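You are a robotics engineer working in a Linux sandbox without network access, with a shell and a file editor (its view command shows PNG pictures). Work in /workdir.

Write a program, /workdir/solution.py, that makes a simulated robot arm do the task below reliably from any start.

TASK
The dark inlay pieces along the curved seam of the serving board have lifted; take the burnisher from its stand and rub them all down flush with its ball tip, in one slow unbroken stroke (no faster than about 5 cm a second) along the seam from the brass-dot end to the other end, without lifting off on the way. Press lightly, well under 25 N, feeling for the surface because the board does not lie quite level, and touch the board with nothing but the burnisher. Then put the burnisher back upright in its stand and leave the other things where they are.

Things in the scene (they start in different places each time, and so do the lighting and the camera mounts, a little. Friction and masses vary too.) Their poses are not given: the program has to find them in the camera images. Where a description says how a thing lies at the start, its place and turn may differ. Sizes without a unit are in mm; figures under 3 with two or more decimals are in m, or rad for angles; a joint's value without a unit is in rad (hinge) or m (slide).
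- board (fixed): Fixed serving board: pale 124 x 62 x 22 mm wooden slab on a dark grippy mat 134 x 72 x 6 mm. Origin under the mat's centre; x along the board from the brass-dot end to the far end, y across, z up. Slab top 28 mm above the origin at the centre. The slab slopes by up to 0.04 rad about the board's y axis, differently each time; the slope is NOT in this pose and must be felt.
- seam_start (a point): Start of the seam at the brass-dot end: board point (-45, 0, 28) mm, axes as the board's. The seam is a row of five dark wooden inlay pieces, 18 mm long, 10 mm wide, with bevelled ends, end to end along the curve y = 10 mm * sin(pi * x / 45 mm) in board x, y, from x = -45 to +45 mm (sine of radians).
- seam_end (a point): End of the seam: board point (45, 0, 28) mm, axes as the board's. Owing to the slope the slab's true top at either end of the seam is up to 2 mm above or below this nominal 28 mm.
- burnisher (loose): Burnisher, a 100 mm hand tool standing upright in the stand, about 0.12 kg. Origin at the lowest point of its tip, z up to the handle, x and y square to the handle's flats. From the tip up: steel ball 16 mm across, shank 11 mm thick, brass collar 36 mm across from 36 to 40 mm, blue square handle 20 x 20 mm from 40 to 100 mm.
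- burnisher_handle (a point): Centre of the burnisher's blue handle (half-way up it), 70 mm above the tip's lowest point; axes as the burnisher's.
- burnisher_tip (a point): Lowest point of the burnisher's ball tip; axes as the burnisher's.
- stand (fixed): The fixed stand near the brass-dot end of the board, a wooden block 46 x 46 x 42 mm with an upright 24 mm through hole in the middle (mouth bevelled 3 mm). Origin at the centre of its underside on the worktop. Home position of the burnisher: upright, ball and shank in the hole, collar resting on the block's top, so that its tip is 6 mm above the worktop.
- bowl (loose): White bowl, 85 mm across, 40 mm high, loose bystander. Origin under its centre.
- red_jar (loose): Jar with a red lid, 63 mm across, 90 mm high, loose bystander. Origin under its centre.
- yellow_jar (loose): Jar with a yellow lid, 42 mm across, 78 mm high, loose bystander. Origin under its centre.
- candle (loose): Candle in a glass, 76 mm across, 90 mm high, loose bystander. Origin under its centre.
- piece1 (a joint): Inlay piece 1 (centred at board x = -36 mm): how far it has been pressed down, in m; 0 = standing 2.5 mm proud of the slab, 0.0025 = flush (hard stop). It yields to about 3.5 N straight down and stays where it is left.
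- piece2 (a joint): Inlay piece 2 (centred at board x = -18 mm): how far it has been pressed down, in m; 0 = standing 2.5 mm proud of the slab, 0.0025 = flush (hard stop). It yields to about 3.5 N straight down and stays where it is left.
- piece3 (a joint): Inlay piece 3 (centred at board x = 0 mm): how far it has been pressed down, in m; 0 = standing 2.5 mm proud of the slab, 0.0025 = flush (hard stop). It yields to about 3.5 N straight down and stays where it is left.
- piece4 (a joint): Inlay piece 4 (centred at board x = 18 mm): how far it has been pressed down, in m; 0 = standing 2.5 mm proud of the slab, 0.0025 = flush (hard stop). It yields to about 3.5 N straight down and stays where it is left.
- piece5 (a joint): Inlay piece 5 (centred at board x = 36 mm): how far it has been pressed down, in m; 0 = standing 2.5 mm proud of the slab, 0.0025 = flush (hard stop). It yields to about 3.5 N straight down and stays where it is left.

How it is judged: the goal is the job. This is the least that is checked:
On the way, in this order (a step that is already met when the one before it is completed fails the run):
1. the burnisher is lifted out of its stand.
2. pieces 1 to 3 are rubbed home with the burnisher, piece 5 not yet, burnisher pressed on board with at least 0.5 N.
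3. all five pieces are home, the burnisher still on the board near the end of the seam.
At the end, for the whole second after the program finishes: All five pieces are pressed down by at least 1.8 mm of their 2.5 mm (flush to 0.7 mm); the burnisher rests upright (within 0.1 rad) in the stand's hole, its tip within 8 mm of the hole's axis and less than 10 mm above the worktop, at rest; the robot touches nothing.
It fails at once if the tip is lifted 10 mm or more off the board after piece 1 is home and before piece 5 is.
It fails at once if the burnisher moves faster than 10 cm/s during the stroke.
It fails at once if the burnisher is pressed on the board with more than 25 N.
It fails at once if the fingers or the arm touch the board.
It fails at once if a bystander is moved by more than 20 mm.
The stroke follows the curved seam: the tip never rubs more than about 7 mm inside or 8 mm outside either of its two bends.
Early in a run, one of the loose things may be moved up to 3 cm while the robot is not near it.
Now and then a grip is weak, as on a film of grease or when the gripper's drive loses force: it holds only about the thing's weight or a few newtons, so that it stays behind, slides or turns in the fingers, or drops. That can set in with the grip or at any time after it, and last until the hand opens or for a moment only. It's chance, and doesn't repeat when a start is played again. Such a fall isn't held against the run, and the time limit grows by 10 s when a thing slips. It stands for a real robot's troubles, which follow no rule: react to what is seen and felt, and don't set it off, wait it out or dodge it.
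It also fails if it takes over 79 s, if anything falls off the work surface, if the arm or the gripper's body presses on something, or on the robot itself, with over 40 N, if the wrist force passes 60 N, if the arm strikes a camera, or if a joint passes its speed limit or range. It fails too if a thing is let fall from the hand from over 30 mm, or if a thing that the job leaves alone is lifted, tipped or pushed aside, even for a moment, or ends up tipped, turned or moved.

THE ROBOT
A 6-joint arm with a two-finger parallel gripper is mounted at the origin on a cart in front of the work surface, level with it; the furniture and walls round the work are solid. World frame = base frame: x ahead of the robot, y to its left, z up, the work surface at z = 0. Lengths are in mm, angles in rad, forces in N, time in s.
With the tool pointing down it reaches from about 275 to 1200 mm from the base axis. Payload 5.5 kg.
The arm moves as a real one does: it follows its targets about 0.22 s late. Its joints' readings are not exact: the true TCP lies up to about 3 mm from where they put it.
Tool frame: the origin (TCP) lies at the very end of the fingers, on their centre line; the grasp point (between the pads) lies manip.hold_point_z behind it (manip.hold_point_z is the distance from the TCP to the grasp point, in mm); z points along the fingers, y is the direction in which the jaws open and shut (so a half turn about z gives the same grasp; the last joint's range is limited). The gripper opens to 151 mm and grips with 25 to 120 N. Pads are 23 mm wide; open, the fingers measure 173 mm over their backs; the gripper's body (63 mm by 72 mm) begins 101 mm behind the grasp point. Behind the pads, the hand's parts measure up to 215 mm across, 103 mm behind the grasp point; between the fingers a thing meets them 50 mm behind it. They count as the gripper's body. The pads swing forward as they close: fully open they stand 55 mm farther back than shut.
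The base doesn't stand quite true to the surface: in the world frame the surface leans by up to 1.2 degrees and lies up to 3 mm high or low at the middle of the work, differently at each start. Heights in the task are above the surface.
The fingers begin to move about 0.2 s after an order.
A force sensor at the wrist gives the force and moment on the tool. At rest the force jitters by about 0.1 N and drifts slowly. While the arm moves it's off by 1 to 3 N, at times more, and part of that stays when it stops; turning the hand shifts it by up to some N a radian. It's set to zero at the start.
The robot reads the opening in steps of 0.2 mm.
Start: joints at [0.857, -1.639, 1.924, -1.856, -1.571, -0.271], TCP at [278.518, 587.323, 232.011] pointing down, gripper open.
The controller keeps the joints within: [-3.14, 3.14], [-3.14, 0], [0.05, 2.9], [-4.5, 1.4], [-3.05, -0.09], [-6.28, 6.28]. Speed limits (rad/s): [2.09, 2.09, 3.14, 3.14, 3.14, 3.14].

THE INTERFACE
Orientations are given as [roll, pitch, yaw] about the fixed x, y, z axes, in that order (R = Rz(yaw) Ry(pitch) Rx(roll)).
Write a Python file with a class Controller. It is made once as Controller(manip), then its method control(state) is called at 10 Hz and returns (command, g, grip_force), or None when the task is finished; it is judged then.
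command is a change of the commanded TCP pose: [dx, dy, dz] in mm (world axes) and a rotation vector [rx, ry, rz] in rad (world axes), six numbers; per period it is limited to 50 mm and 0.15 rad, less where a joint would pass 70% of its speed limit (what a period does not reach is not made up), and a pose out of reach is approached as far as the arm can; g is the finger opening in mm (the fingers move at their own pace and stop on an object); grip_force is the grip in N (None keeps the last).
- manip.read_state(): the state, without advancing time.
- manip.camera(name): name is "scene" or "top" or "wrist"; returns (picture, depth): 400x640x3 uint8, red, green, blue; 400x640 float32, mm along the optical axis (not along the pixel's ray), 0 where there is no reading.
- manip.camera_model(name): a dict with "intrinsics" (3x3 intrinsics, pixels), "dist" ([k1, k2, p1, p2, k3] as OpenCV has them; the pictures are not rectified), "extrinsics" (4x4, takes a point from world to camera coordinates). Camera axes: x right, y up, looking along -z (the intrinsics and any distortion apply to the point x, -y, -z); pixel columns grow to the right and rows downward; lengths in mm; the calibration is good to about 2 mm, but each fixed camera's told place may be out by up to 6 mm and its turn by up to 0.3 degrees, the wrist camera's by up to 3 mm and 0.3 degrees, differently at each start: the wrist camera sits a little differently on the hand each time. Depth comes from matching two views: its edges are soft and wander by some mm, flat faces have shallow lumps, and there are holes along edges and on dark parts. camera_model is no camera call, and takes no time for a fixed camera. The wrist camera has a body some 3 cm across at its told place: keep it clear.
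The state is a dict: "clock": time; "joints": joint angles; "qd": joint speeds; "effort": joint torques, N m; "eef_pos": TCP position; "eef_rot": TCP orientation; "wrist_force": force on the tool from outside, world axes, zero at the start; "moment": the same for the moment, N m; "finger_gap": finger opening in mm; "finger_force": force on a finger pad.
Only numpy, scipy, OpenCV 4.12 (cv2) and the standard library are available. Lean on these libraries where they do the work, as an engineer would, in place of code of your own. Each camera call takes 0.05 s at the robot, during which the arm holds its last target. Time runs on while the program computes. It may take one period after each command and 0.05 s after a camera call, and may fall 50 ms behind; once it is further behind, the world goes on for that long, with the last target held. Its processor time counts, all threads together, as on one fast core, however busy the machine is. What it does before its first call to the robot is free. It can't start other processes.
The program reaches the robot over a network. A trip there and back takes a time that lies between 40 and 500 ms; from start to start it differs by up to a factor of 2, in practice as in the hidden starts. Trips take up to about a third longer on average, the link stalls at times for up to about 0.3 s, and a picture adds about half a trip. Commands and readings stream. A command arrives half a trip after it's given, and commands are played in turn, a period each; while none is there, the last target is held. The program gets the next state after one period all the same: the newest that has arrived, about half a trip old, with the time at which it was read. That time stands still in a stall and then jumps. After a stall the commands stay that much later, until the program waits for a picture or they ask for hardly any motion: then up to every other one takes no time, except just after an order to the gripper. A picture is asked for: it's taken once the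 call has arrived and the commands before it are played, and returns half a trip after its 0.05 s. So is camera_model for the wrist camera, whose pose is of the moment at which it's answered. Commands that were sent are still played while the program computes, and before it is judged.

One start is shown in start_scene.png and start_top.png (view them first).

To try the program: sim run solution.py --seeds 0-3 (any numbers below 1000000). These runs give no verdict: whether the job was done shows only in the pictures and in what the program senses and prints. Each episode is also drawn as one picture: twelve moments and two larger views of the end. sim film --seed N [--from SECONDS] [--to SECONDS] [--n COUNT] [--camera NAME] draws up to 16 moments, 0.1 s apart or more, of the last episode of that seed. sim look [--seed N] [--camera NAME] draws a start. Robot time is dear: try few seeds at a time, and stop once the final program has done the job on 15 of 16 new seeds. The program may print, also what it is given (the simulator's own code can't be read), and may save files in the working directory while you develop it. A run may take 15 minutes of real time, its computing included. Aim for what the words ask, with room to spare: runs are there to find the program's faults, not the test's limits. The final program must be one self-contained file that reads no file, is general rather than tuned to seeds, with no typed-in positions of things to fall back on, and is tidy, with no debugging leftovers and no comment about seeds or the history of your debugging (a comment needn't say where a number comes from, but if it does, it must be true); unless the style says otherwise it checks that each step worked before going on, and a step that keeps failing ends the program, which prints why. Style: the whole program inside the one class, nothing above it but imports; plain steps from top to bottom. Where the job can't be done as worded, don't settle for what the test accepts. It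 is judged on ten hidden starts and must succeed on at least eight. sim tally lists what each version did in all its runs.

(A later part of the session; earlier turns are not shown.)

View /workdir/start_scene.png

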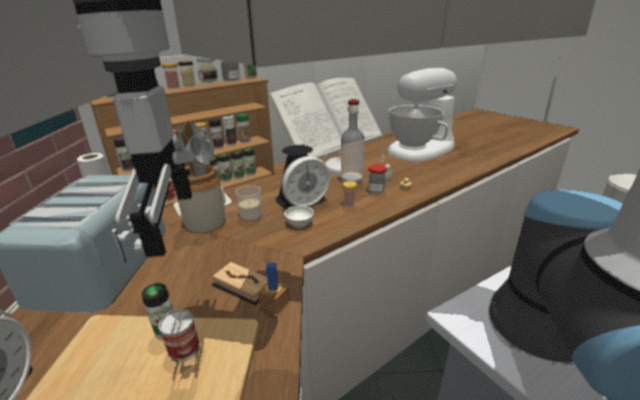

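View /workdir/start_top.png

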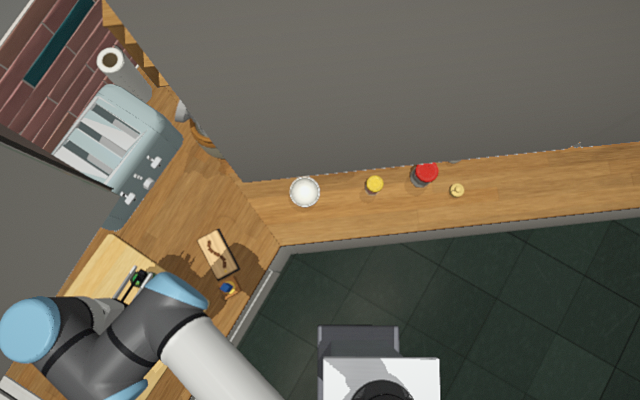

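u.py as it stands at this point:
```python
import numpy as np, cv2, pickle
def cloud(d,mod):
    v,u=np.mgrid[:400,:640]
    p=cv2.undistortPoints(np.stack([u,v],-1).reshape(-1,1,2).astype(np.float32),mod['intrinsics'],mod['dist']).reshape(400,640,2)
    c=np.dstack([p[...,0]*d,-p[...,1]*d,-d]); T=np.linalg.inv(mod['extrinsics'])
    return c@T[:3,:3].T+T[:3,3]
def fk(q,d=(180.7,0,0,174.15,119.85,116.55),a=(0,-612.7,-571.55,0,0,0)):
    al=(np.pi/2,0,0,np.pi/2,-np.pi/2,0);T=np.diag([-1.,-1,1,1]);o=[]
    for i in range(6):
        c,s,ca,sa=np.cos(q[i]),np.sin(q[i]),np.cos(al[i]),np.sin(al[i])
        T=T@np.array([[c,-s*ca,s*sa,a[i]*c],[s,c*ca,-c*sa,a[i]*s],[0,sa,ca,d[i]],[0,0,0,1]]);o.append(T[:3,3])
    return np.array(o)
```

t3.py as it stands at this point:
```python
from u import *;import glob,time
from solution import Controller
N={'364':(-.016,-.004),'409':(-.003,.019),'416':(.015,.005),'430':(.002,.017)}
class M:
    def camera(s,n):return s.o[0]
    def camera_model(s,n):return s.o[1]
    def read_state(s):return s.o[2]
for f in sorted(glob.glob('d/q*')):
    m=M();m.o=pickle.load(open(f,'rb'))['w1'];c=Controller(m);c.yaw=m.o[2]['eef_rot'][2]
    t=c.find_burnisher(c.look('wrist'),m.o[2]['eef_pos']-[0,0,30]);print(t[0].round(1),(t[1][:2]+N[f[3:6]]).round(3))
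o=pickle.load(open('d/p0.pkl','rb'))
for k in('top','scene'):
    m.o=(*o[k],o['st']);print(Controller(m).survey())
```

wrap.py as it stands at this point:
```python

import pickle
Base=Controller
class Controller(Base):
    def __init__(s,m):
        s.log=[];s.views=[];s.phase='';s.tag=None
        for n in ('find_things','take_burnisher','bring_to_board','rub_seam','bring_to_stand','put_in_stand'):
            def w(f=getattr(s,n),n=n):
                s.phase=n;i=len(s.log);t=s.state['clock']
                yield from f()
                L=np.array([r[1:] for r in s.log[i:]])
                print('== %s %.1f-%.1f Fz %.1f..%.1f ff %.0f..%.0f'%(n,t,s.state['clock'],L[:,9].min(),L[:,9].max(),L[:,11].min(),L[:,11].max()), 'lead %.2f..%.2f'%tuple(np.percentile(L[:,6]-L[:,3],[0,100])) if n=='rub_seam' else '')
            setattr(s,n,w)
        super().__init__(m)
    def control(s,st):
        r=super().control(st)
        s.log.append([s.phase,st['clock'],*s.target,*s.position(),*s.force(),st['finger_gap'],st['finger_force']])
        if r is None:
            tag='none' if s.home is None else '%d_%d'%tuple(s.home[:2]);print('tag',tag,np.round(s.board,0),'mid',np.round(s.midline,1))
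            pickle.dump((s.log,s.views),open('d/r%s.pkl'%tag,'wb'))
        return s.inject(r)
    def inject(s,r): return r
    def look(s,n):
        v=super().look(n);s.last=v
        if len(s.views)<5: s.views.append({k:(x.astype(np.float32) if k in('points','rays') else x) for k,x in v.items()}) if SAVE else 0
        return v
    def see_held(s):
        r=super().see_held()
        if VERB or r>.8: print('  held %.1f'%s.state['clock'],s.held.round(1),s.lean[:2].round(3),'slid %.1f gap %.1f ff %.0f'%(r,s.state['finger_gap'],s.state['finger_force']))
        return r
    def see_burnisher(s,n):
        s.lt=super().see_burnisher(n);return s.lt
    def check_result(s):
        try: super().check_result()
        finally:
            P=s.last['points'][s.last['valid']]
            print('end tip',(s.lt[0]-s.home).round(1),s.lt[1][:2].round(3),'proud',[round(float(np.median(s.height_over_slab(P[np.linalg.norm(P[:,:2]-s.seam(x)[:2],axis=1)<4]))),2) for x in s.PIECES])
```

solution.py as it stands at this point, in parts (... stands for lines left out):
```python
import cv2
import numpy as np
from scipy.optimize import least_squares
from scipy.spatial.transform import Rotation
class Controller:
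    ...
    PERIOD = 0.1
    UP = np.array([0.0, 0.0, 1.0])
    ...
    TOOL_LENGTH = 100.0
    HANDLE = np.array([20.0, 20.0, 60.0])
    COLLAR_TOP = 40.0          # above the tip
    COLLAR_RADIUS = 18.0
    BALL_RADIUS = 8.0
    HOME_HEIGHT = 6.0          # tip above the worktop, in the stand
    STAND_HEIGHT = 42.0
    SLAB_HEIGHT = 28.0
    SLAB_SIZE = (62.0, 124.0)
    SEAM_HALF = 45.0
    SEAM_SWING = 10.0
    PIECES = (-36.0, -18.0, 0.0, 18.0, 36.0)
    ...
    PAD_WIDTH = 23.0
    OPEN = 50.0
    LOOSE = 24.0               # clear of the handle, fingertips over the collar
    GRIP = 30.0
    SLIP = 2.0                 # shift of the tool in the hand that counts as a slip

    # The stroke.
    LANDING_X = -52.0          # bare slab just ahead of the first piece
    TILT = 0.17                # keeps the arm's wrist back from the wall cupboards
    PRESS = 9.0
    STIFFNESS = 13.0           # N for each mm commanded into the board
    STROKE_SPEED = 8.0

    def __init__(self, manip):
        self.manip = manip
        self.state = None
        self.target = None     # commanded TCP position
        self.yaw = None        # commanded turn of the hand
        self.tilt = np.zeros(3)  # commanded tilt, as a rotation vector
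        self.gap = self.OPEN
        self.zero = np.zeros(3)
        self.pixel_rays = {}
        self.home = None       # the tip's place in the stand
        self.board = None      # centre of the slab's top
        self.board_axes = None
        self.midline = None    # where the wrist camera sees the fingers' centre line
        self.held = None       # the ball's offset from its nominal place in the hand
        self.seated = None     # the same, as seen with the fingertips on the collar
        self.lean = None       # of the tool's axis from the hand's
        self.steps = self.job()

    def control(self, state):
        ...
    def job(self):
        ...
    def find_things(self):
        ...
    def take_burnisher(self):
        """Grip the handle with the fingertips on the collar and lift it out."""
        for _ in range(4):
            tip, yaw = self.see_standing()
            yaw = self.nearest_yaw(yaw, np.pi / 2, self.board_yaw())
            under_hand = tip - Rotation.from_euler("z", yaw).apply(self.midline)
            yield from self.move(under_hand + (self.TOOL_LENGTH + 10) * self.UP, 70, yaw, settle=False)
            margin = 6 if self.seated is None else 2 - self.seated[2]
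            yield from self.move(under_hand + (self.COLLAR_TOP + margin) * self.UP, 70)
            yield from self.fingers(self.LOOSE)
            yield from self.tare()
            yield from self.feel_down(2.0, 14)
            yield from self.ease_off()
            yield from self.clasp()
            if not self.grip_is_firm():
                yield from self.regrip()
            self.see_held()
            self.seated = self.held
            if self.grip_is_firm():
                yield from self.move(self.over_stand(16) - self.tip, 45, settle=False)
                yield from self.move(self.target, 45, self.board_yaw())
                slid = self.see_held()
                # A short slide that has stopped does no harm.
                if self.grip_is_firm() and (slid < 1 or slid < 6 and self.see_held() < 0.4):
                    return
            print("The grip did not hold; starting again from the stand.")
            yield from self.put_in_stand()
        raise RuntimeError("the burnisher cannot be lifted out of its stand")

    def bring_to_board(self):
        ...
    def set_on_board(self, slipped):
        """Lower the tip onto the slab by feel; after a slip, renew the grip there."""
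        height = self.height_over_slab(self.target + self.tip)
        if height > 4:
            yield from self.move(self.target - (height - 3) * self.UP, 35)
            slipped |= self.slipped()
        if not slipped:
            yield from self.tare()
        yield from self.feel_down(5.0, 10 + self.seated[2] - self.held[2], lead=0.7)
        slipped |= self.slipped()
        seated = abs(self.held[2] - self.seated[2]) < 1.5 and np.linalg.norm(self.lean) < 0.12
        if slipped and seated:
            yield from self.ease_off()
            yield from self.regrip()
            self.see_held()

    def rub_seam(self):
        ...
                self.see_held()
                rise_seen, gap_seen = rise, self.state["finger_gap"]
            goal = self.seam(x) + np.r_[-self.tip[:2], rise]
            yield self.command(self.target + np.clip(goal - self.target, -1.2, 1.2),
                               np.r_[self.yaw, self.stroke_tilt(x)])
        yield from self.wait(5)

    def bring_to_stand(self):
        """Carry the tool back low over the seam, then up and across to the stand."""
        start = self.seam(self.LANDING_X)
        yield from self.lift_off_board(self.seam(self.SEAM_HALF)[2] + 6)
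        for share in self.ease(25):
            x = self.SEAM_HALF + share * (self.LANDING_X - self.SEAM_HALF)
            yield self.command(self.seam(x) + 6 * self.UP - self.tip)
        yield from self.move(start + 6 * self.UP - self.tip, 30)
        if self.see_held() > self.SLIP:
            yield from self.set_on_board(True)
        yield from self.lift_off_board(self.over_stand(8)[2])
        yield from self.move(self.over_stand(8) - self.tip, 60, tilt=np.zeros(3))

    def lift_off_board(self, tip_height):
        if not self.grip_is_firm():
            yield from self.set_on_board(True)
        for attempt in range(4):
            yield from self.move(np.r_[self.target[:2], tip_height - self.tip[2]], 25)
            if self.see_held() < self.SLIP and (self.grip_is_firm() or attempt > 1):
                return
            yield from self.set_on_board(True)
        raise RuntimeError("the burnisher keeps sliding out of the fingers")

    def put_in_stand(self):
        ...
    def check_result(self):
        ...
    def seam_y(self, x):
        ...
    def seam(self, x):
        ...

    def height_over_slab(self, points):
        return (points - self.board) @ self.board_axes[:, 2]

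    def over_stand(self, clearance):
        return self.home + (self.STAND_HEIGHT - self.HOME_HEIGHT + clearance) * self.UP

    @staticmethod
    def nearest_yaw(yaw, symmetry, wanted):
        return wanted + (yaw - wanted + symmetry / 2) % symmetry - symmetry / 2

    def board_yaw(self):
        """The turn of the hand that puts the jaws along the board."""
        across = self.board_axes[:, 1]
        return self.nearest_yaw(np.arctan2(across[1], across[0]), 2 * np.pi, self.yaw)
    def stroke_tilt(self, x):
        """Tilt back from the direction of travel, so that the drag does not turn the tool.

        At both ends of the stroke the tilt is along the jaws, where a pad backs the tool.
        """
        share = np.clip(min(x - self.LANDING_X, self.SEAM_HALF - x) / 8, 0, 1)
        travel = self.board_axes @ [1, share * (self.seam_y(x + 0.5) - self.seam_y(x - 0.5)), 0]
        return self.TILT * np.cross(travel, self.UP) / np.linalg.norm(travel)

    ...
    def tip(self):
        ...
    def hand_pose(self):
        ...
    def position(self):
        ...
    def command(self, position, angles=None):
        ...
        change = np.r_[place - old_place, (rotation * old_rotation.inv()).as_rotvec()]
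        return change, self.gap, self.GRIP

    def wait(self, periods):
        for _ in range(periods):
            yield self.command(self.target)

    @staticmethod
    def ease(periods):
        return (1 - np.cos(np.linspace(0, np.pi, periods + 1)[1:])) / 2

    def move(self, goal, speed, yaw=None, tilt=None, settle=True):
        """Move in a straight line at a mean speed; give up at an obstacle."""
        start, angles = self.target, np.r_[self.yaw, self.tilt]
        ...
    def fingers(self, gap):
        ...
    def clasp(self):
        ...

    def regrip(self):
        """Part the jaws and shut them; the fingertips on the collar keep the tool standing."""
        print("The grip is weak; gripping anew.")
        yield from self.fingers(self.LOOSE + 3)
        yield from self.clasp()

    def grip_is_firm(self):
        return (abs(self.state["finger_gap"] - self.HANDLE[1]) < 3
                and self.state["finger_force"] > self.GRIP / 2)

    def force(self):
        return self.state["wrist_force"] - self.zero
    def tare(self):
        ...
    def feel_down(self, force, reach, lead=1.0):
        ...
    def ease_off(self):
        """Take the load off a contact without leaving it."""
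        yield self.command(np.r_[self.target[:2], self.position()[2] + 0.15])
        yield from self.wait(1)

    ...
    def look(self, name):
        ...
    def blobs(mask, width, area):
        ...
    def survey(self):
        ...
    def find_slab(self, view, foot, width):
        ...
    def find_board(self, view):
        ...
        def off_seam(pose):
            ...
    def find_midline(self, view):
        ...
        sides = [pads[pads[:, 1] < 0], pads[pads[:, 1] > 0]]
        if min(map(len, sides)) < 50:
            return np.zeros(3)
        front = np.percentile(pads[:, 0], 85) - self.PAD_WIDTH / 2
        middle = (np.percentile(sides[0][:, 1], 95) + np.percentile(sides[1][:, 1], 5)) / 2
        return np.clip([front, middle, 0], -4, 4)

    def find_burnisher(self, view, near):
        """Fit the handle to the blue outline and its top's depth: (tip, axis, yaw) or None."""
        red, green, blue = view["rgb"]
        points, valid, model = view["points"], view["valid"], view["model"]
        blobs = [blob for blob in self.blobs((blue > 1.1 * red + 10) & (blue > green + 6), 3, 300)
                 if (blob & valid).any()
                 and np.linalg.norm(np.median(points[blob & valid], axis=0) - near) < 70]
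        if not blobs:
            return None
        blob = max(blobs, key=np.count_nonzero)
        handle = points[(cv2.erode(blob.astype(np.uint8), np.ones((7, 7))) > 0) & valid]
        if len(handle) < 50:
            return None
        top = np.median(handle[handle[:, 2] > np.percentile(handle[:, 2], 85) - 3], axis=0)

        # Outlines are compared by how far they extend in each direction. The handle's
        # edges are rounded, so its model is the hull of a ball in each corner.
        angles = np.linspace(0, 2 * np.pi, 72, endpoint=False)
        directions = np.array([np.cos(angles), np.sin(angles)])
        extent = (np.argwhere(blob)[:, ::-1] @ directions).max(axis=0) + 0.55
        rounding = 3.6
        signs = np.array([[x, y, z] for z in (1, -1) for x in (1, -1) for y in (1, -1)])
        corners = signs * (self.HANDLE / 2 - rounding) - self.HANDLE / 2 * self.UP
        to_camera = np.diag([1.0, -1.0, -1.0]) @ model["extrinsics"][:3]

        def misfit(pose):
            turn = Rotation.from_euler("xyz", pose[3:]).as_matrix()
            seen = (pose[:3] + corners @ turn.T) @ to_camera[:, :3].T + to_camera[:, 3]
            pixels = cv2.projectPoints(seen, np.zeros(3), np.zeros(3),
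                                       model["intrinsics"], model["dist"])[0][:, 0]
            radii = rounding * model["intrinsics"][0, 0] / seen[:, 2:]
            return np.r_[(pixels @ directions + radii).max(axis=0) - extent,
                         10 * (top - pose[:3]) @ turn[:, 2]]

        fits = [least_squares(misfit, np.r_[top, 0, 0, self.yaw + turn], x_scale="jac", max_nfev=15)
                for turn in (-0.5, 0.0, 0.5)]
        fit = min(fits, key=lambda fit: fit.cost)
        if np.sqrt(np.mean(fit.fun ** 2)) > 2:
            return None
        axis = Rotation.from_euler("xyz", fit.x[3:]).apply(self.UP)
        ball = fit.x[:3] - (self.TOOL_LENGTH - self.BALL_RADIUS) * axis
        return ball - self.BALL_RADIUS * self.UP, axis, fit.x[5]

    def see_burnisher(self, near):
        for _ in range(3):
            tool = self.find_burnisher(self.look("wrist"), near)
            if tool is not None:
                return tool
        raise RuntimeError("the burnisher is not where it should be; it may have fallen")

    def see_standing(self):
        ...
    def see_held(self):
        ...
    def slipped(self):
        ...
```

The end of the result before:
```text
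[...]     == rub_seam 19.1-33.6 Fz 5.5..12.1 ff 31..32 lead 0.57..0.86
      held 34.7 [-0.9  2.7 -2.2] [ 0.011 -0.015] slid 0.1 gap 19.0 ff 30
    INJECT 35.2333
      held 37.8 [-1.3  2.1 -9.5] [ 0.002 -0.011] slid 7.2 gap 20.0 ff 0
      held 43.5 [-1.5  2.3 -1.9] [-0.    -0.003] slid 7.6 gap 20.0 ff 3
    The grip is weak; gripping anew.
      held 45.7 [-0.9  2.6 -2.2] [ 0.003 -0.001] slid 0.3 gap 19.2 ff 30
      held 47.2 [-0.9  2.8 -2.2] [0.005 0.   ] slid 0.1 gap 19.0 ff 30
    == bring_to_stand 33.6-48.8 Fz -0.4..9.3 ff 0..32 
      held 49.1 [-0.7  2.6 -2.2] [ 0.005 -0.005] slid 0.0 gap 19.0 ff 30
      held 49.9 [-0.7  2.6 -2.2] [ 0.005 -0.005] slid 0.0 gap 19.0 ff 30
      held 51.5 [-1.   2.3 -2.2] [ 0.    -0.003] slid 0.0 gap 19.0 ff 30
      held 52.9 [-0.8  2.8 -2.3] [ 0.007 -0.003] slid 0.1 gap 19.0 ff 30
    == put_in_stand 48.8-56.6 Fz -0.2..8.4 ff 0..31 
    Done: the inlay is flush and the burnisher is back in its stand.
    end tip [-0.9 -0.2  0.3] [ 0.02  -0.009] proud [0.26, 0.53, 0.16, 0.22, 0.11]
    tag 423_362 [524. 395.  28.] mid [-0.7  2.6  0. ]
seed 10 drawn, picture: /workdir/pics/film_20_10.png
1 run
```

```bash
cd /workdir; python3 - <<'E'
import numpy as np
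O=np.array([np.array([555,323])+t*np.array([.12,-1]) for t in range(0,300,5)]+[np.array([555,323])+t*np.array([1,.12]) for t in range(0,300,5)]+[np.array([525,563])+t*np.array([-.88,.48]) for t in range(0,300,5)])
def seg(a,b):
    t=np.clip((O-a)@(b-a)/((b-a)@(b-a)),0,1);return np.linalg.norm(O-a-t[:,None]*(b-a),axis=1).min()
ang=lambda w:np.arctan2(w[1],w[0])-np.arcsin(174/np.linalg.norm(w))
for c,h in [((501,452),.44),((532,403),.4),((467,472),.34),((507,446),.85),((540,450),.45),((550,385),.2),((545,400),.9),((545,400),.6),((490,500),.3),((500,480),.9),((530,370),0)]:
 res=[]
 for T,lim in ((0,9),(.17,9),(.17,.5),(.2,.5),(.2,.4)):
  o=[];a0=ang(np.array(c)-105*np.array([np.cos(h),np.sin(h)]))
  for x in range(-45,46,3):
    e=np.array(c)+[[np.cos(h),-np.sin(h)],[np.sin(h),np.cos(h)]]@np.array([x,10*np.sin(np.pi*x/45)])
    sl=.7*np.cos(np.pi*x/45)*min(1,(45-x)/8);g=np.clip(h+np.arctan(sl),a0-lim,a0+lim)
    w=e-431*np.sin(T)*np.array([np.cos(g),np.sin(g)])
    a=ang(w);r=np.array([np.cos(a),np.sin(a)]);l=np.array([-r[1],r[0]])
    o.append(round(min(seg(w,w-120*r),seg(w-120*r,w-120*r-175*l))))
  res.append(min(o))
 print(c,h,res)
E
(cat solution.py; echo "SAVE=1;VERB=1"; cat wrap.py) > dev.py; sim run dev.py --seeds 9 | grep tag
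cat > t5.py <<'E'
from u import *;import glob,os
from solution import Controller
V=pickle.load(open(max(glob.glob('d/r*'),key=os.path.getmtime),'rb'))[1]
c=Controller(None);c.yaw=2.42;r=[]
for v in V[1:]:
    print(c.find_burnisher(v,np.array([437,367,100])))
    R,G,B=v['rgb'];im=cv2.merge([B,G,R]).astype(np.uint8);m=im.copy();m[(B>1.1*R+10)&(B>G+6)]=(255,255,0)
    z=cv2.applyColorMap(np.clip(v['points'][...,2]*2.2,0,255).astype(np.uint8),cv2.COLORMAP_JET)
    r.append(np.hstack([cv2.resize(x[150:220,285:355],None,fx=7,fy=7,interpolation=0) for x in (im,m,z)]))
cv2.imwrite('a.png',np.vstack(r))
E
python3 t5.py
```

View /workdir/a.png

```text
(501, 452) 0.44 [48, 106, 110, 116, 122]
(532, 403) 0.4 [40, 64, 71, 75, 82]
(467, 472) 0.34 [69, 100, 115, 121, 128]
(507, 446) 0.85 [49, 74, 109, 113, 121]
(540, 450) 0.45 [15, 81, 83, 86, 94]
(550, 385) 0.2 [32, 55, 55, 62, 62]
(545, 400) 0.9 [35, 15, 65, 68, 76]
(545, 400) 0.6 [30, 37, 64, 67, 69]
(490, 500) 0.3 [40, 63, 81, 88, 95]
(500, 480) 0.9 [43, 100, 103, 114, 115]
(530, 370) 0 [39, 71, 71, 81, 81]
    tag 437_367 [507. 447.  25.] mid [ 1.5 -0.6  0. ]
(array([442.72740154, 372.70662832,   8.29145291]), array([-0.19348277,  0.20537625,  0.95936698]), np.float64(3.0520414054791174))
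(array([442.87466097, 372.65189705,   8.42276108]), array([-0.19605472,  0.20649796,  0.95860374]), np.float64(3.0375418284061415))
```

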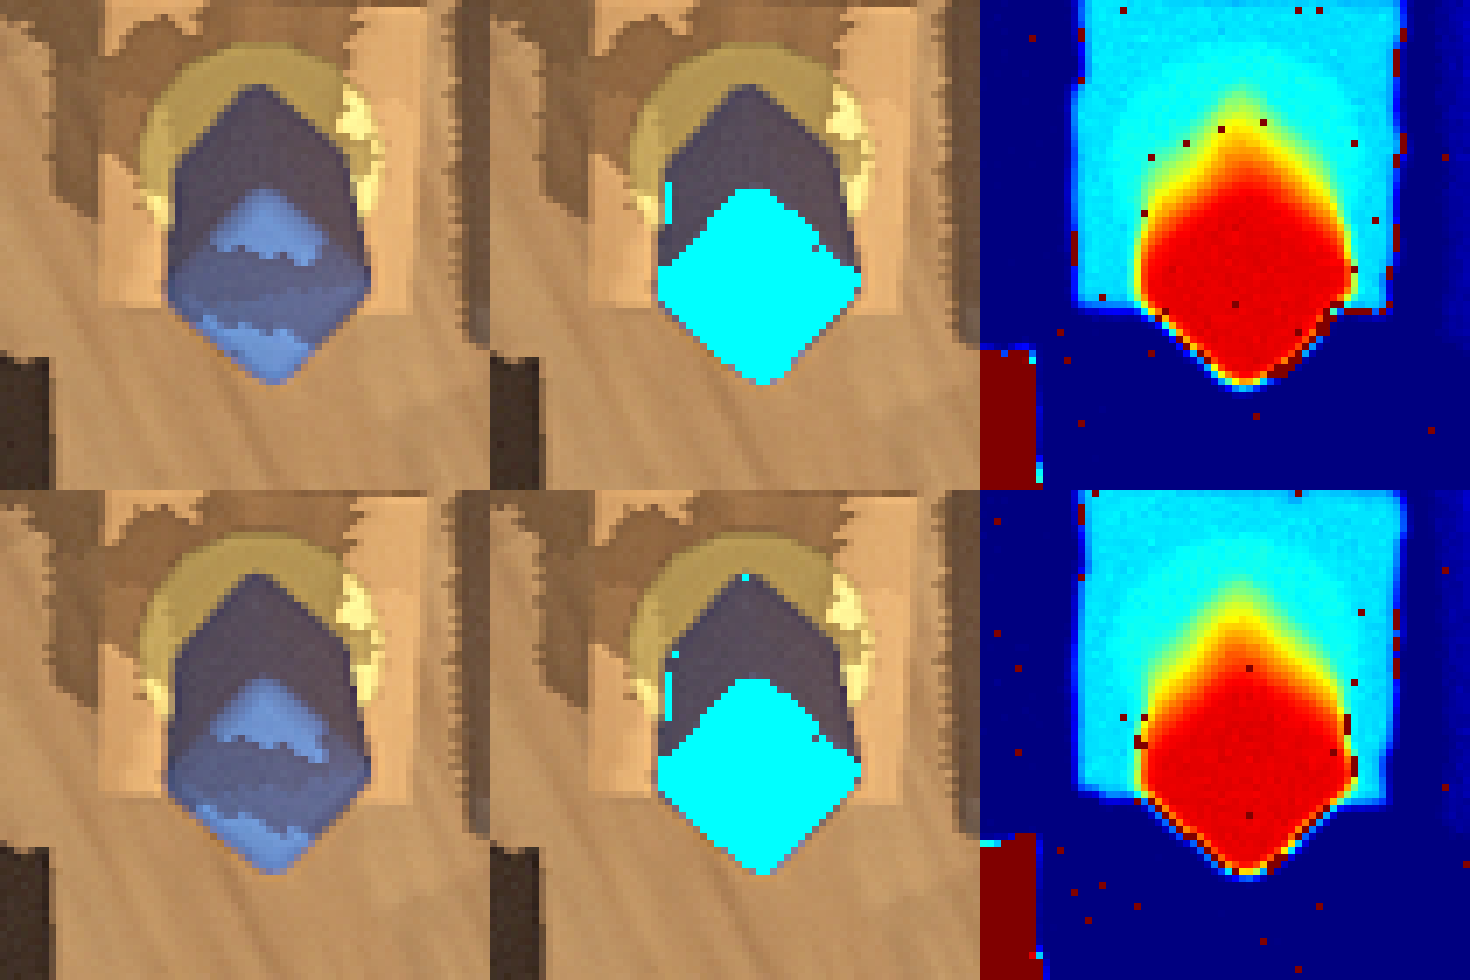

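```bash
cd /workdir; python3 - <<'E'
s=open('solution.py').read()
def rep(a,b):
    global s
    assert s.count(a)==1,a
    s=s.replace(a,b)
def between(a,b,new):
    global s
    s=s[:s.index(a)]+new+s[s.index(b):]
rep("    TILT = 0.17                # keeps the arm's wrist back from the wall cupboards\n","    TILT = 0.2                 # keeps the arm's wrist back from the wall cupboards\n    TILT_SWING = 0.45          # how far the tilt's direction may stray from the arm's plane\n")
rep("        self.midline = None ","        self.arm_plane = None  # direction of the arm's plane at the stand\n        self.midline = None ")
rep("130, yaw)\n","130, yaw)\n        self.arm_plane = self.state[\"joints\"][0]\n")
rep("        return self.TILT * np.cross(travel, self.UP) / np.linalg.norm(travel)\n",'''        heading = np.clip(np.arctan2(travel[1], travel[0]),
                          self.arm_plane - self.TILT_SWING, self.arm_plane + self.TILT_SWING)
        return self.TILT * np.array([np.sin(heading), -np.cos(heading), 0])
''')
between("    def find_burnisher","        handle = points[(cv2.erode",'''    def find_handle(self, view, near):
        """Mask of the handle in a wrist picture, or None."""
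        red, green, blue = view["rgb"]
        close = view["valid"] & (np.linalg.norm(view["points"] - near, axis=2) < 85)
        blobs = self.blobs((blue > 1.1 * red + 10) & (blue > green + 6), 3, 200)
        sure = max(blobs, key=lambda blob: np.count_nonzero(blob & close), default=None)
        if sure is None or np.count_nonzero(sure & close) < 100:
            return None
        # The sides, seen above the top, may mirror the wood and look grey instead of blue.
        left, upper, width, height = cv2.boundingRect(sure.astype(np.uint8))
        sides = np.zeros_like(sure)
        sides[:upper + height // 2, left:left + width] = True
        sides &= close & (blue > 0.3 * (red + green + blue)) & (blue > 55) & (red < 150)
        return max(self.blobs(sure | sides, 3, 1), key=lambda blob: np.count_nonzero(blob & sure))

    def find_burnisher(self, view, near):
        """Fit the handle to its outline and its top's depth: (tip, axis, yaw) or None."""
        points, valid, model = view["points"], view["valid"], view["model"]
        blob = self.find_handle(view, near)
        if blob is None:
            return None
''')
open('solution.py','w').write(s)
E
python3 t5.py; python3 t3.py
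(cat solution.py; echo "SAVE=0;VERB=1;PH='bring_to_board';NN=10"; cat wrap.py inj.py) > dev.py; sim run dev.py --seeds 9
(cat solution.py; echo "SAVE=1;VERB=0"; cat wrap.py) > dev.py; sim run dev.py --seeds 11-16
```

```text
(array([424.67377383, 389.76157755,   4.38009096]), array([0.00989572, 0.01548486, 0.99983113]), np.float64(3.028470046333326))
(array([424.21715026, 390.618657  ,   4.39021796]), array([0.01353445, 0.00644082, 0.99988766]), np.float64(3.021539758494491))
[367.3 444.8   5.9] [-0.007  0.001]
[408.2 408.2   5.4] [-0.001 -0.002]
[417.2 378.5   1.9] [ 0.011 -0.005]
[428.9 352.3   5.1] [-0.013 -0.001]
(array([364.50417345, 388.96068603, 106.81948308]), array([442.38270965, 451.3607789 ,  26.78052305]))
(array([364.64574897, 387.45766003, 105.48976251]), array([441.2263949 , 446.32359565,  25.91441019]))
seed 9: ran (73.33 s, 0.23 s of it while the program computed)
  peaks (forces smoothed over 0.04 s; joint_speed as a share of its limit): {'wrist_N': 13.57, 'joint_speed': 0.34}
  printed:
    == find_things 0.0-3.1 Fz -1.0..1.0 ff 0..0 
      held 11.8 [ 2.4 -0.9  0. ] [ 0.027 -0.007] slid 0.0 gap 19.2 ff 31
      held 14.6 [ 2.4 -0.9 -0. ] [ 0.014 -0.021] slid 0.0 gap 19.2 ff 31
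    == take_burnisher 3.1-14.6 Fz -1.6..10.5 ff 0..31 
    INJECT 15.4583
      held 16.1 [  1.2  -1.7 -31.2] [-0.01  -0.008] slid 31.1 gap 20.0 ff 0
      held 37.8 [ 1.9 -0.9  0.2] [ 0.001 -0.005] slid 31.4 gap 20.0 ff 3
    The grip is weak; gripping anew.
      held 39.9 [ 1.5 -0.8  0.2] [ 0.    -0.001] slid 0.0 gap 19.8 ff 6
    == bring_to_board 14.6-39.9 Fz -1.5..6.8 ff 0..31 
      held 53.2 [-6.8 -0.9  0.1] [-0.007  0.005] slid 0.1 gap 19.0 ff 34
    == rub_seam 39.9-56.8 Fz 1.2..13.8 ff 5..38 lead 0.17..1.33
      held 58.1 [-7.  -0.9  0. ] [-0.009  0.009] slid 0.0 gap 19.0 ff 34
      held 61.2 [-6.7 -0.5  0. ] [-0.004  0.01 ] slid 0.0 gap 19.0 ff 34
      held 62.6 [-6.7 -0.7  0.1] [-0.005  0.009] slid 0.1 gap 19.0 ff 34
    == bring_to_stand 56.8-63.9 Fz -1.6..13.2 ff 34..36 
      held 64.2 [-6.4 -1.   0.2] [-0.005  0.003] slid 0.1 gap 19.0 ff 34
      held 64.9 [-6.4 -1.   0.1] [-0.006  0.004] slid 0.0 gap 19.0 ff 34
      held 66.4 [-6.6 -0.7  0.2] [-0.005  0.008] slid 0.1 gap 19.0 ff 34
      held 67.7 [-6.6 -0.7  0.1] [-0.005  0.007] slid 0.1 gap 19.0 ff 34
    == put_in_stand 63.9-71.4 Fz -1.4..7.7 ff 0..35 
    end tip [-0.7 -0.   0.2] [0.018 0.008] proud [-0.03, 0.17, -0.24, 1.76, 0.02]
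    Stopped: inlay piece 4 does not look flush
    tag 424_389 [507. 447.  25.] mid [ 1.5 -0.6  0. ]
seed 9 drawn, picture: /workdir/pics/film_22_9.png
1 run
seed 11: ran (53.54 s, 0.28 s of it while the program computed)
  peaks (forces smoothed over 0.04 s; joint_speed as a share of its limit): {'wrist_N': 11.32, 'joint_speed': 0.3}
  printed:
    == find_things 0.0-3.4 Fz -0.8..0.8 ff 0..0 
    == take_burnisher 3.4-13.3 Fz -1.7..8.9 ff 0..31 
    == bring_to_board 13.3-20.4 Fz -2.0..4.7 ff 30..31 
    == rub_seam 20.4-34.7 Fz 5.6..11.3 ff 31..33 lead 0.30..0.63
    == bring_to_stand 34.7-42.5 Fz -0.7..8.3 ff 30..32 
    == put_in_stand 42.5-51.2 Fz -0.2..11.4 ff 0..33 
    Done: the inlay is flush and the burnisher is back in its stand.
    end tip [ 0.5 -0.3 -0.1] [-0.01   0.003] proud [0.35, 0.23, -0.12, 0.03, 0.1]
    tag 424_360 [516. 398.  21.] mid [-1.5 -0.5  0. ]
seed 12: ran (53.54 s, 0.28 s of it while the program computed)
  peaks (forces smoothed over 0.04 s; joint_speed as a share of its limit): {'wrist_N': 10.86, 'joint_speed': 0.29}
  printed:
    == find_things 0.0-3.1 Fz -0.9..0.9 ff 0..0 
    == take_burnisher 3.1-14.2 Fz -2.1..8.5 ff 0..30 
    == bring_to_board 14.2-20.6 Fz -1.9..4.6 ff 30..30 
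    == rub_seam 20.6-35.2 Fz 7.5..11.6 ff 31..31 lead 0.43..0.64
    == bring_to_stand 35.2-42.9 Fz -0.6..8.4 ff 30..31 
    == put_in_stand 42.9-51.3 Fz -0.3..9.4 ff 0..32 
    Done: the inlay is flush and the burnisher is back in its stand.
    end tip [ 0.  -0.6  0.3] [-0.008  0.012] proud [0.06, 0.32, 0.29, 0.31, 0.1]
    tag 396_400 [495. 435.  24.] mid [1.7 1.  0. ]
seed 13: ran (54.42 s, 0.32 s of it while the program computed)
  peaks (forces smoothed over 0.04 s; joint_speed as a share of its limit): {'wrist_N': 11.92, 'joint_speed': 0.32}
  printed:
    == find_things 0.0-3.1 Fz -1.0..1.7 ff 0..0 
    == take_burnisher 3.1-14.8 Fz -1.9..9.1 ff 0..31 
    == bring_to_board 14.8-21.8 Fz -1.5..4.1 ff 30..31 
    == rub_seam 21.8-36.3 Fz 5.9..11.7 ff 31..32 lead 0.40..0.74
    == bring_to_stand 36.3-44.1 Fz -0.8..9.4 ff 30..32 
    == put_in_stand 44.1-52.2 Fz -0.7..8.4 ff 0..31 
    Done: the inlay is flush and the burnisher is back in its stand.
    end tip [-0.4  0.8  0.1] [ 0.016 -0.015] proud [-0.26, -0.01, -0.03, 0.08, 0.07]
    tag 427_400 [519. 438.  29.] mid [ 1.4 -0.9  0. ]
seed 14: ran (52.53 s, 0.33 s of it while the program computed)
  peaks (forces smoothed over 0.04 s; joint_speed as a share of its limit): {'wrist_N': 11.66, 'joint_speed': 0.34}
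  printed:
    == find_things 0.0-3.2 Fz -0.9..1.1 ff 0..0 
    == take_burnisher 3.2-13.4 Fz -1.7..9.6 ff 0..32 
    == bring_to_board 13.4-20.0 Fz -1.6..4.7 ff 31..31 
    == rub_seam 20.0-34.6 Fz 6.6..11.9 ff 31..32 lead 0.45..0.76
    == bring_to_stand 34.6-41.9 Fz -0.7..9.7 ff 30..31 
    == put_in_stand 41.9-50.4 Fz -0.4..11.5 ff 0..32 
    Done: the inlay is flush and the burnisher is back in its stand.
    end tip [-0.2 -0.2  0.1] [0.002 0.004] proud [0.15, 0.2, 0.18, 0.35, 0.28]
    tag 409_364 [495. 420.  24.] mid [-0.  0.  0.]
seed 15: ran (54.24 s, 0.24 s of it while the program computed)
  peaks (forces smoothed over 0.04 s; joint_speed as a share of its limit): {'wrist_N': 11.4, 'joint_speed': 0.35}
  printed:
    == find_things 0.0-3.2 Fz -1.4..1.0 ff 0..0 
    == take_burnisher 3.2-15.4 Fz -2.2..6.2 ff 0..30 
    == bring_to_board 15.4-22.3 Fz -1.8..4.7 ff 30..31 
    == rub_seam 22.3-36.8 Fz 5.3..11.6 ff 31..32 lead 0.41..0.74
    == bring_to_stand 36.8-44.1 Fz -0.6..9.7 ff 30..32 
    == put_in_stand 44.1-52.1 Fz -0.4..8.6 ff 0..32 
    Done: the inlay is flush and the burnisher is back in its stand.
    end tip [0.6 0.1 0.2] [-0.01  -0.015] proud [-0.03, -0.14, 0.01, -0.4, 0.15]
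    tag 414_356 [496. 414.  28.] mid [1.1 3.3 0. ]
seed 16: ran (54.35 s, 0.24 s of it while the program computed)
  peaks (forces smoothed over 0.04 s; joint_speed as a share of its limit): {'wrist_N': 11.02, 'joint_speed': 0.29}
  printed:
    == find_things 0.0-3.3 Fz -0.8..0.9 ff 0..0 
    The grip is weak; gripping anew.
    == take_burnisher 3.3-16.1 Fz -2.1..10.0 ff 0..31 
    == bring_to_board 16.1-22.5 Fz -1.8..3.9 ff 30..31 
    == rub_seam 22.5-36.8 Fz 6.7..11.6 ff 31..32 lead 0.50..0.70
    == bring_to_stand 36.8-44.2 Fz -0.8..8.7 ff 30..32 
    == put_in_stand 44.2-52.3 Fz -0.4..11.6 ff 0..31 
    Done: the inlay is flush and the burnisher is back in its stand.
    end tip [-0.3 -0.6  0.2] [0.01 0.01] proud [-0.23, 0.25, -0.03, 0.36, -0.05]
    tag 418_364 [519. 404.  28.] mid [-0.6  1.   0. ]
seed 11 drawn, picture: /workdir/pics/film_28_11.png
seed 12 drawn, picture: /workdir/pics/film_28_12.png
seed 13 drawn, picture: /workdir/pics/film_28_13.png
seed 14 drawn, picture: /workdir/pics/film_28_14.png
seed 15 drawn, picture: /workdir/pics/film_28_15.png
seed 16 drawn, picture: /workdir/pics/film_28_16.png
6 run
```

```bash
cd /workdir; python3 - <<'E'
s=open('solution.py').read()
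def rep(a,b):
    global s
    assert s.count(a)==1,a
    s=s.replace(a,b)
def between(a,b,new):
    global s
    s=s[:s.index(a)]+new+s[s.index(b):]
between("        yield from self.feel_down(5.0","    def bring_to_stand",'''        yield from self.feel_down(5.0, 10 + self.seated[2] - self.held[2], 0.95 if slipped else 0.7)
        slipped |= self.slipped()
        if slipped and self.is_seated():
            yield from self.regrip()

    def rub_seam(self):
        """Follow the seam, regulating the force and watching the tool in the fingers."""
        x = x_seen = self.LANDING_X
        rise = self.target[2] - self.seam(x)[2]
        gripped = self.held
        clock = self.state["clock"]
        deadline = clock + 35
        while x < self.SEAM_HALF:
            if clock > deadline:
                raise RuntimeError("the tip cannot be kept pressed on the seam")
            if x > x_seen + self.WATCH_STEP or not self.grip_is_firm():
                x_seen = x
                self.see_held()
                moved = np.linalg.norm(self.held - gripped) > self.SLIP
                if (moved or not self.grip_is_firm()) and self.is_seated():
                    yield from self.wait(2)
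                    yield from self.regrip()
                    gripped = self.held
            # Advance only on fresh readings, and only while the force is about right.
            elapsed, clock = min(self.state["clock"] - clock, 2 * self.PERIOD), self.state["clock"]
            excess = self.force()[2] - self.PRESS
            rise += 1.2 * elapsed * excess / self.STIFFNESS
            pace = np.clip((5 - abs(excess)) / 2.5, 0, 1)
            x += pace * self.STROKE_SPEED * elapsed / np.linalg.norm(self.seam(x + 1) - self.seam(x))
            goal = self.seam(x) + np.r_[-self.tip[:2], rise]
            yield self.command(self.target + np.clip(goal - self.target, -1.6, 1.6),
                               np.r_[self.yaw, self.stroke_tilt(x)])
        yield from self.wait(5)

''')
rep("    STROKE_SPEED = 8.0\n","    STROKE_SPEED = 9.0\n    WATCH_STEP = 6.0           # travel between looks at the tool\n")
rep('''            if not self.grip_is_firm():
                yield from self.regrip()
            self.see_held()
''','''            self.see_held()
            if not self.grip_is_firm():
                yield from self.regrip()
''')
between("        print(\"The grip is weak","    def grip_is_firm",'''        yield from self.ease_off()
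        for _ in range(3):
            print("The grip is weak; gripping anew.")
            for self.gap in np.arange(self.HANDLE[1], self.LOOSE + 3, 2.5):
                yield from self.wait(1)
            yield from self.fingers(self.LOOSE + 3)
            yield from self.clasp()
            self.see_held()
            if self.grip_is_firm():
                return
        raise RuntimeError("the fingers cannot get a firm grip")

    def is_seated(self):
        return abs(self.held[2] - self.seated[2]) < 1.5 and np.linalg.norm(self.lean) < 0.15

''')
rep('''        yield self.command(np.r_[self.target[:2], self.position()[2] + 0.15])
''','''        yield self.command(np.r_[self.target[:2], self.position()[2] + 0.15])
''')
rep('''        yield from self.ease_off()
        for _ in range(3):''','''        if self.force()[2] > 4:
            yield from self.ease_off()
        for _ in range(3):''')
rep("        self.pixel_rays = {}\n","        self.cameras = {}      # name: model, pixel rays, pose on the hand or in the world\n")
between("    def look","    @staticmethod\n    def blobs",'''    def camera_mount(self, name):
        """Pose of what the camera is fixed to."""
        mount = np.eye(4)
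        if name == "wrist":
            mount[:3, :3] = Rotation.from_euler("xyz", self.state["eef_rot"]).as_matrix()
            mount[:3, 3] = self.state["eef_pos"]
        return mount

    @staticmethod
    def project(points, model):
        """Pixels and depths of world points."""
        seen = (points @ model["extrinsics"][:3, :3].T + model["extrinsics"][:3, 3]) * [1, -1, -1]
        pixels = cv2.projectPoints(seen, np.zeros(3), np.zeros(3), model["intrinsics"], model["dist"])
        return pixels[0][:, 0], seen[:, 2:]

    def look(self, name, around=None):
        """Take a picture, whole or cut out round a point, with each pixel's ray and point."""
        picture, depth = self.manip.camera(name)
        if name not in self.cameras:
            model = self.manip.camera_model(name)
            self.state = self.manip.read_state()
            pixels = np.indices(depth.shape, np.float32)[::-1].reshape(2, -1).T.copy()
            flat = cv2.undistortPoints(pixels[:, None], model["intrinsics"], model["dist"])[:, 0]
            rays = np.c_[flat[:, 0], -flat[:, 1], -np.ones(len(flat))].reshape(*depth.shape, 3)
            self.cameras[name] = model, rays, np.linalg.inv(model["extrinsics"] @ self.camera_mount(name))
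        self.state = self.manip.read_state()
        model, rays, on_mount = self.cameras[name]
        pose = self.camera_mount(name) @ on_mount
        model = dict(model, extrinsics=np.linalg.inv(pose), intrinsics=model["intrinsics"].copy())
        if around is not None:
            left, upper = np.maximum(self.project(around[None], model)[0][0].astype(int) - 80, 0)
            cut = np.s_[upper:upper + 160, left:left + 160]
            picture, depth, rays = picture[cut], depth[cut], rays[cut]
            model["intrinsics"][:2, 2] -= left, upper
        rays = rays @ pose[:3, :3].T
        return {"rgb": cv2.split(picture.astype(np.float32)), "valid": depth > 0,
                "points": pose[:3, 3] + rays * depth[..., None],
                "rays": rays, "origin": pose[:3, 3], "model": model}

''')
between("        to_camera = np.diag","            return np.r_[(pixels @","""
        def misfit(pose):
            turn = Rotation.from_euler("xyz", pose[3:]).as_matrix()
            pixels, depths = self.project(pose[:3] + corners @ turn.T, model)
            radii = rounding * model["intrinsics"][0, 0] / depths
""")
rep('self.look("wrist"), near)','self.look("wrist", near), near)')
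open('solution.py','w').write(s)
E
cat >> t3.py <<'E'
m.o=pickle.load(open('d/c.pkl','rb'))[4];c=Controller(m);c.yaw=2.09;c.target=m.o[2]['eef_pos'];c.see_held();t=time.process_time();c.see_held();print(time.process_time()-t,c.held,c.lean)
E
python3 t3.py | tail -1
(cat solution.py; echo "SAVE=0;VERB=1;PH='rub_seam';NN=50"; cat wrap.py inj.py) > dev.py; sim run dev.py --seeds 9,17
```

```text
0.014007643999999875 [0.4339359  0.22136911 0.55548732] [-0.0018937  -0.00563294 -0.        ]
seed 9: stopped at 3.12 s: the program stopped with an error, or used up its computing time (3.12 s, 0.05 s of it while the program computed)
  peaks (forces smoothed over 0.04 s; joint_speed as a share of its limit): {'wrist_N': 0.53, 'joint_speed': 0.34}
  printed:
    Traceback (most recent call last):
      File "/workdir/dev.py", line 619, in control
        r=super().control(st)
      File "/workdir/dev.py", line 71, in control
        return next(self.steps, None)
      File "/workdir/dev.py", line 82, in job
        yield from self.take_burnisher()
      File "/workdir/dev.py", line 613, in w
        yield from f()
      File "/workdir/dev.py", line 110, in take_burnisher
        tip, yaw = self.see_standing()
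                   ~~~~~~~~~~~~~~~~~^^
      File "/workdir/dev.py", line 585, in see_standing
        tip, axis, yaw = self.see_burnisher(self.home + self.TOOL_LENGTH * self.UP)
                         ~~~~~~~~~~~~~~~~~~^^^^^^^^^^^^^^^^^^^^^^^^^^^^^^^^^^^^^^^^
      File "/workdir/dev.py", line 635, in see_burnisher
        s.lt=super().see_burnisher(n);return s.lt
             ~~~~~~~~~~~~~~~~~~~~~^^^
      File "/workdir/dev.py", line 578, in see_burnisher
        tool = self.find_burnisher(self.look("wrist", near), near)
                                   ~~~~~~~~~^^^^^^^^^^^^^^^
    TypeError: Controller.look() takes 2 positional arguments but 3 were given
    == find_things 0.0-3.1 Fz -1.0..1.0 ff 0..0 
seed 17: stopped at 2.93 s: the program stopped with an error, or used up its computing time (2.93 s, 0.05 s of it while the program computed)
  peaks (forces smoothed over 0.04 s; joint_speed as a share of its limit): {'wrist_N': 0.62, 'joint_speed': 0.36}
  printed:
    Traceback (most recent call last):
      File "/workdir/dev.py", line 619, in control
        r=super().control(st)
      File "/workdir/dev.py", line 71, in control
        return next(self.steps, None)
      File "/workdir/dev.py", line 82, in job
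        yield from self.take_burnisher()
      File "/workdir/dev.py", line 613, in w
        yield from f()
      File "/workdir/dev.py", line 110, in take_burnisher
        tip, yaw = self.see_standing()
                   ~~~~~~~~~~~~~~~~~^^
      File "/workdir/dev.py", line 585, in see_standing
        tip, axis, yaw = self.see_burnisher(self.home + self.TOOL_LENGTH * self.UP)
                         ~~~~~~~~~~~~~~~~~~^^^^^^^^^^^^^^^^^^^^^^^^^^^^^^^^^^^^^^^^
      File "/workdir/dev.py", line 635, in see_burnisher
        s.lt=super().see_burnisher(n);return s.lt
             ~~~~~~~~~~~~~~~~~~~~~^^^
      File "/workdir/dev.py", line 578, in see_burnisher
        tool = self.find_burnisher(self.look("wrist", near), near)
                                   ~~~~~~~~~^^^^^^^^^^^^^^^
    TypeError: Controller.look() takes 2 positional arguments but 3 were given
    == find_things 0.0-2.9 Fz -0.9..1.6 ff 0..0 
seed 9 drawn, picture: /workdir/pics/film_30_9.png
seed 17 drawn, picture: /workdir/pics/film_30_17.png
2 run
```

```bash
cd /workdir; sed -i 's/def look(s,n)/def look(s,n,a=None)/; s/super().look(n)/super().look(n,a)/' wrap.py; (cat solution.py; echo "SAVE=0;VERB=1;PH='rub_seam';NN=50"; cat wrap.py inj.py) > dev.py; sim run dev.py --seeds 9,17; python3 - <<'E'
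import pickle,numpy as np
L=np.array([r[1:] for r in pickle.load(open('d/r424_389.pkl','rb'))[0] if r[0]=='rub_seam'])
dt=np.diff(L[:,0]);print((np.linalg.norm(np.diff(L[:,4:6],axis=0),axis=1)/(dt+1e-6)).round(0))
E
```

```text
seed 9: ran (57.31 s, 0.25 s of it while the program computed)
  peaks (forces smoothed over 0.04 s; joint_speed as a share of its limit): {'wrist_N': 11.13, 'joint_speed': 0.35}
  printed:
    == find_things 0.0-3.1 Fz -0.7..1.0 ff 0..0 
      held 11.6 [ 2.4 -1.   0.1] [ 0.026 -0.007] slid 0.0 gap 19.8 ff 6
    The grip is weak; gripping anew.
      held 13.9 [ 2.2 -0.7  0.2] [ 0.028 -0.005] slid 0.1 gap 20.0 ff 3
    The grip is weak; gripping anew.
      held 16.1 [ 1.6 -0.8 -0.1] [ 0.026 -0.005] slid 0.3 gap 19.2 ff 31
      held 18.7 [ 1.8 -0.9 -0.1] [ 0.017 -0.022] slid 0.0 gap 19.0 ff 30
    == take_burnisher 3.1-18.7 Fz -1.6..8.1 ff 0..31 
      held 20.2 [ 1.3 -0.7 -0.1] [ 0.015 -0.014] slid 0.0 gap 19.0 ff 30
      held 21.6 [ 1.4 -0.9 -0.1] [ 0.014 -0.016] slid 0.0 gap 19.0 ff 30
      held 24.7 [ 1.5 -0.7 -0.1] [ 0.016 -0.015] slid 0.0 gap 19.2 ff 32
    == bring_to_board 18.7-24.7 Fz -1.5..5.0 ff 30..31 
      held 25.9 [ 1.7 -0.8  0. ] [ 0.02  -0.035] slid 0.1 gap 19.2 ff 32
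      held 27.0 [ 1.7 -0.7  0. ] [ 0.016 -0.019] slid 0.0 gap 19.2 ff 32
      held 27.9 [ 1.7 -0.7 -0. ] [ 0.015 -0.016] slid 0.0 gap 19.2 ff 32
      held 28.7 [ 1.3 -0.5 -0.1] [ 0.012 -0.005] slid 0.1 gap 19.2 ff 32
      held 29.5 [ 1.1 -0.4 -0.1] [ 0.007 -0.002] slid 0.1 gap 19.2 ff 32
      held 30.3 [ 1.1 -0.5 -0.1] [ 0.014 -0.01 ] slid 0.0 gap 19.2 ff 32
    INJECT 30.8
      held 31.2 [ 1.  -0.4 -0.1] [ 0.015 -0.009] slid 0.0 gap 20.0 ff 4
    The grip is weak; gripping anew.
      held 33.8 [ 0.1 -0.6 -0.1] [ 0.01  -0.008] slid 0.0 gap 19.4 ff 30
      held 35.0 [-0.3 -1.  -0.1] [ 0.003 -0.007] slid 0.0 gap 19.4 ff 30
      held 36.0 [-0.4 -1.  -0.2] [ 0.003 -0.007] slid 0.1 gap 19.4 ff 30
      held 36.9 [-0.3 -1.  -0.1] [ 0.002 -0.007] slid 0.0 gap 19.4 ff 30
      held 37.8 [-0.3 -1.  -0.1] [ 0.004 -0.009] slid 0.1 gap 19.4 ff 30
      held 38.6 [ 0.1 -0.6 -0.2] [ 0.016 -0.017] slid 0.1 gap 19.4 ff 30
      held 39.4 [ 0.2 -0.8  0. ] [ 0.012 -0.021] slid 0.2 gap 19.4 ff 30
      held 40.3 [ 0.3 -0.7  0.1] [ 0.011 -0.016] slid 0.0 gap 19.4 ff 30
      held 41.2 [ 0.6 -1.   0. ] [ 0.001 -0.005] slid 0.1 gap 19.4 ff 30
    == rub_seam 24.7-41.8 Fz 0.9..11.1 ff 0..32 lead -0.15..1.09
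      held 42.8 [ 0.4 -0.9 -0.1] [ 0.01  -0.012] slid 0.1 gap 19.4 ff 30
      held 45.8 [ 0.  -0.5 -0.1] [ 0.011 -0.007] slid 0.0 gap 19.4 ff 30
      held 47.1 [ 0.  -0.5 -0.1] [ 0.011 -0.007] slid 0.0 gap 19.4 ff 30
    == bring_to_stand 41.8-48.4 Fz -0.8..9.4 ff 30..30 
      held 48.6 [ 0.2 -0.7 -0. ] [ 0.01  -0.012] slid 0.1 gap 19.4 ff 30
      held 49.2 [ 0.3 -0.7 -0.1] [ 0.011 -0.013] slid 0.1 gap 19.4 ff 30
      held 50.4 [ 0.1 -0.7 -0. ] [ 0.01 -0.01] slid 0.1 gap 19.4 ff 30
      held 51.7 [ 0.4 -0.9 -0. ] [ 0.009 -0.015] slid 0.0 gap 19.4 ff 30
    == put_in_stand 48.4-55.5 Fz -0.5..7.0 ff 0..31 
    Done: the inlay is flush and the burnisher is back in its stand.
    end tip [-0.5  0.5  0. ] [0.018 0.003] proud [0.07, 0.22, 0.16, -0.2, -0.32]
    tag 424_389 [507. 447.  25.] mid [ 1.6 -0.7  0. ]
seed 17: ran (61.62 s, 0.23 s of it while the program computed)
  peaks (forces smoothed over 0.04 s; joint_speed as a share of its limit): {'wrist_N': 11.21, 'joint_speed': 0.36}
  printed:
    == find_things 0.0-2.9 Fz -0.9..1.3 ff 0..0 
      held 12.3 [3.8 0.6 1. ] [-0.006 -0.023] slid 0.0 gap 19.2 ff 31
      held 14.8 [3.7 0.4 1. ] [ 0.005 -0.02 ] slid 0.1 gap 19.0 ff 31
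    == take_burnisher 2.9-14.8 Fz -1.8..7.7 ff 0..31 
      held 16.6 [3.7 0.8 0.9] [ 0.01  -0.015] slid 0.0 gap 19.0 ff 31
      held 18.0 [3.7 0.8 0.9] [ 0.01  -0.015] slid 0.0 gap 19.0 ff 31
      held 21.5 [3.7 0.8 1. ] [ 0.008 -0.015] slid 0.1 gap 19.2 ff 32
    == bring_to_board 14.8-21.5 Fz -2.0..4.6 ff 31..31 
      held 22.6 [3.7 0.7 1.1] [ 0.008 -0.02 ] slid 0.1 gap 19.2 ff 32
      held 23.6 [3.9 0.5 1. ] [ 0.006 -0.019] slid 0.1 gap 19.2 ff 32
      held 24.5 [3.7 0.8 1. ] [ 0.007 -0.015] slid 0.0 gap 19.2 ff 32
      held 25.4 [3.7 0.8 1. ] [ 0.006 -0.006] slid 0.1 gap 19.2 ff 32
      held 26.2 [3.6 0.7 1. ] [ 0.001 -0.004] slid 0.0 gap 19.2 ff 32
      held 27.0 [3.7 0.7 0.9] [ 0.003 -0.012] slid 0.2 gap 19.2 ff 32
      held 28.0 [3.8 0.5 0.9] [ 0.006 -0.02 ] slid 0.0 gap 19.2 ff 32
    INJECT 27.9583
      held 28.6 [3.1 1.2 1.2] [0.005 0.003] slid 0.3 gap 20.0 ff 3
    The grip is weak; gripping anew.
      held 31.5 [2.6 0.6 1. ] [ 0.009 -0.022] slid 0.2 gap 19.8 ff 8
    The grip is weak; gripping anew.
      held 33.7 [2.2 1.1 0.9] [ 0.011 -0.011] slid 0.1 gap 19.6 ff 16
      held 35.1 [1.7 0.7 1.1] [ 0.001 -0.005] slid 0.2 gap 19.8 ff 15
      held 36.0 [1.5 0.7 1.1] [-0.    -0.003] slid 0.0 gap 19.8 ff 15
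      held 36.9 [0.7 1.  1.2] [0.005 0.005] slid 0.0 gap 19.8 ff 15
    The grip is weak; gripping anew.
      held 39.7 [0.8 0.6 0.7] [ 0.006 -0.016] slid 0.4 gap 19.2 ff 29
      held 40.9 [0.8 0.6 0.9] [ 0.01  -0.023] slid 0.2 gap 19.2 ff 30
      held 41.9 [0.8 0.6 1. ] [ 0.008 -0.024] slid 0.0 gap 19.2 ff 30
      held 42.8 [0.8 0.5 0.9] [ 0.005 -0.018] slid 0.1 gap 19.2 ff 30
      held 43.8 [0.9 0.5 0.9] [ 0.004 -0.01 ] slid 0.0 gap 19.2 ff 30
    == rub_seam 21.5-44.8 Fz 1.4..11.6 ff 0..33 lead -0.16..1.02
      held 45.9 [0.8 0.5 0.8] [ 0.006 -0.015] slid 0.1 gap 19.2 ff 30
      held 49.2 [0.8 0.5 0.9] [ 0.006 -0.015] slid 0.1 gap 19.2 ff 30
      held 50.5 [0.8 0.4 0.9] [ 0.004 -0.016] slid 0.1 gap 19.2 ff 30
    == bring_to_stand 44.8-51.9 Fz -0.5..9.4 ff 30..30 
      held 52.1 [1.  0.4 0.8] [ 0.005 -0.021] slid 0.0 gap 19.2 ff 30
      held 52.8 [1.  0.4 0.9] [ 0.005 -0.021] slid 0.1 gap 19.2 ff 30
      held 54.2 [0.8 0.5 0.9] [ 0.005 -0.015] slid 0.0 gap 19.2 ff 30
      held 55.5 [0.8 0.5 0.9] [ 0.005 -0.015] slid 0.0 gap 19.2 ff 30
    == put_in_stand 51.9-59.7 Fz -0.4..7.8 ff 0..31 
    Done: the inlay is flush and the burnisher is back in its stand.
    end tip [-0.1  0.6 -0. ] [-0.002 -0.018] proud [0.26, 0.27, 0.54, -0.11, -0.14]
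    tag 371_408 [463. 456.  33.] mid [3.  1.1 0. ]
seed 9 drawn, picture: /workdir/pics/film_32_9.png
seed 17 drawn, picture: /workdir/pics/film_32_17.png
2 run
[ 0.  0.  2.  1.  4.  5.  6.  7.  8. 25.  2.  4.  0.  8.  7.  5.  5. 34.
  2.  5.  8. 10.  9.  9. 24.  2.  4.  7.  9.  9.  9. 25.  2.  5.  9. 10.
  9. 26.  2.  4.  9. 10. 10. 25.  2.  4.  8.  9.  9. 10. 22.  2.  3.  1.
  1.  1.  1.  1.  0.  1.  0.  0.  0.  0.  0.  2.  0.  0.  0.  1.  1.  0.
  0.  0.  0.  0.  1.  2.  2.  4.  6.  7.  8.  9.  9. 29.  2.  4.  8. 10.
 10.  9.  9. 25.  2.  4.  8. 10. 10.  9. 21.  3.  6.  9. 10. 10.  9. 22.
  2.  5.  9.  9.  9. 33.  2.  4.  8. 11. 11. 26.  2.  5.  8. 10.  9.  9.
 32.  2.  5.  8.  9. 10. 10.  9. 24.  3.  4.  6.  7.  3.]
```

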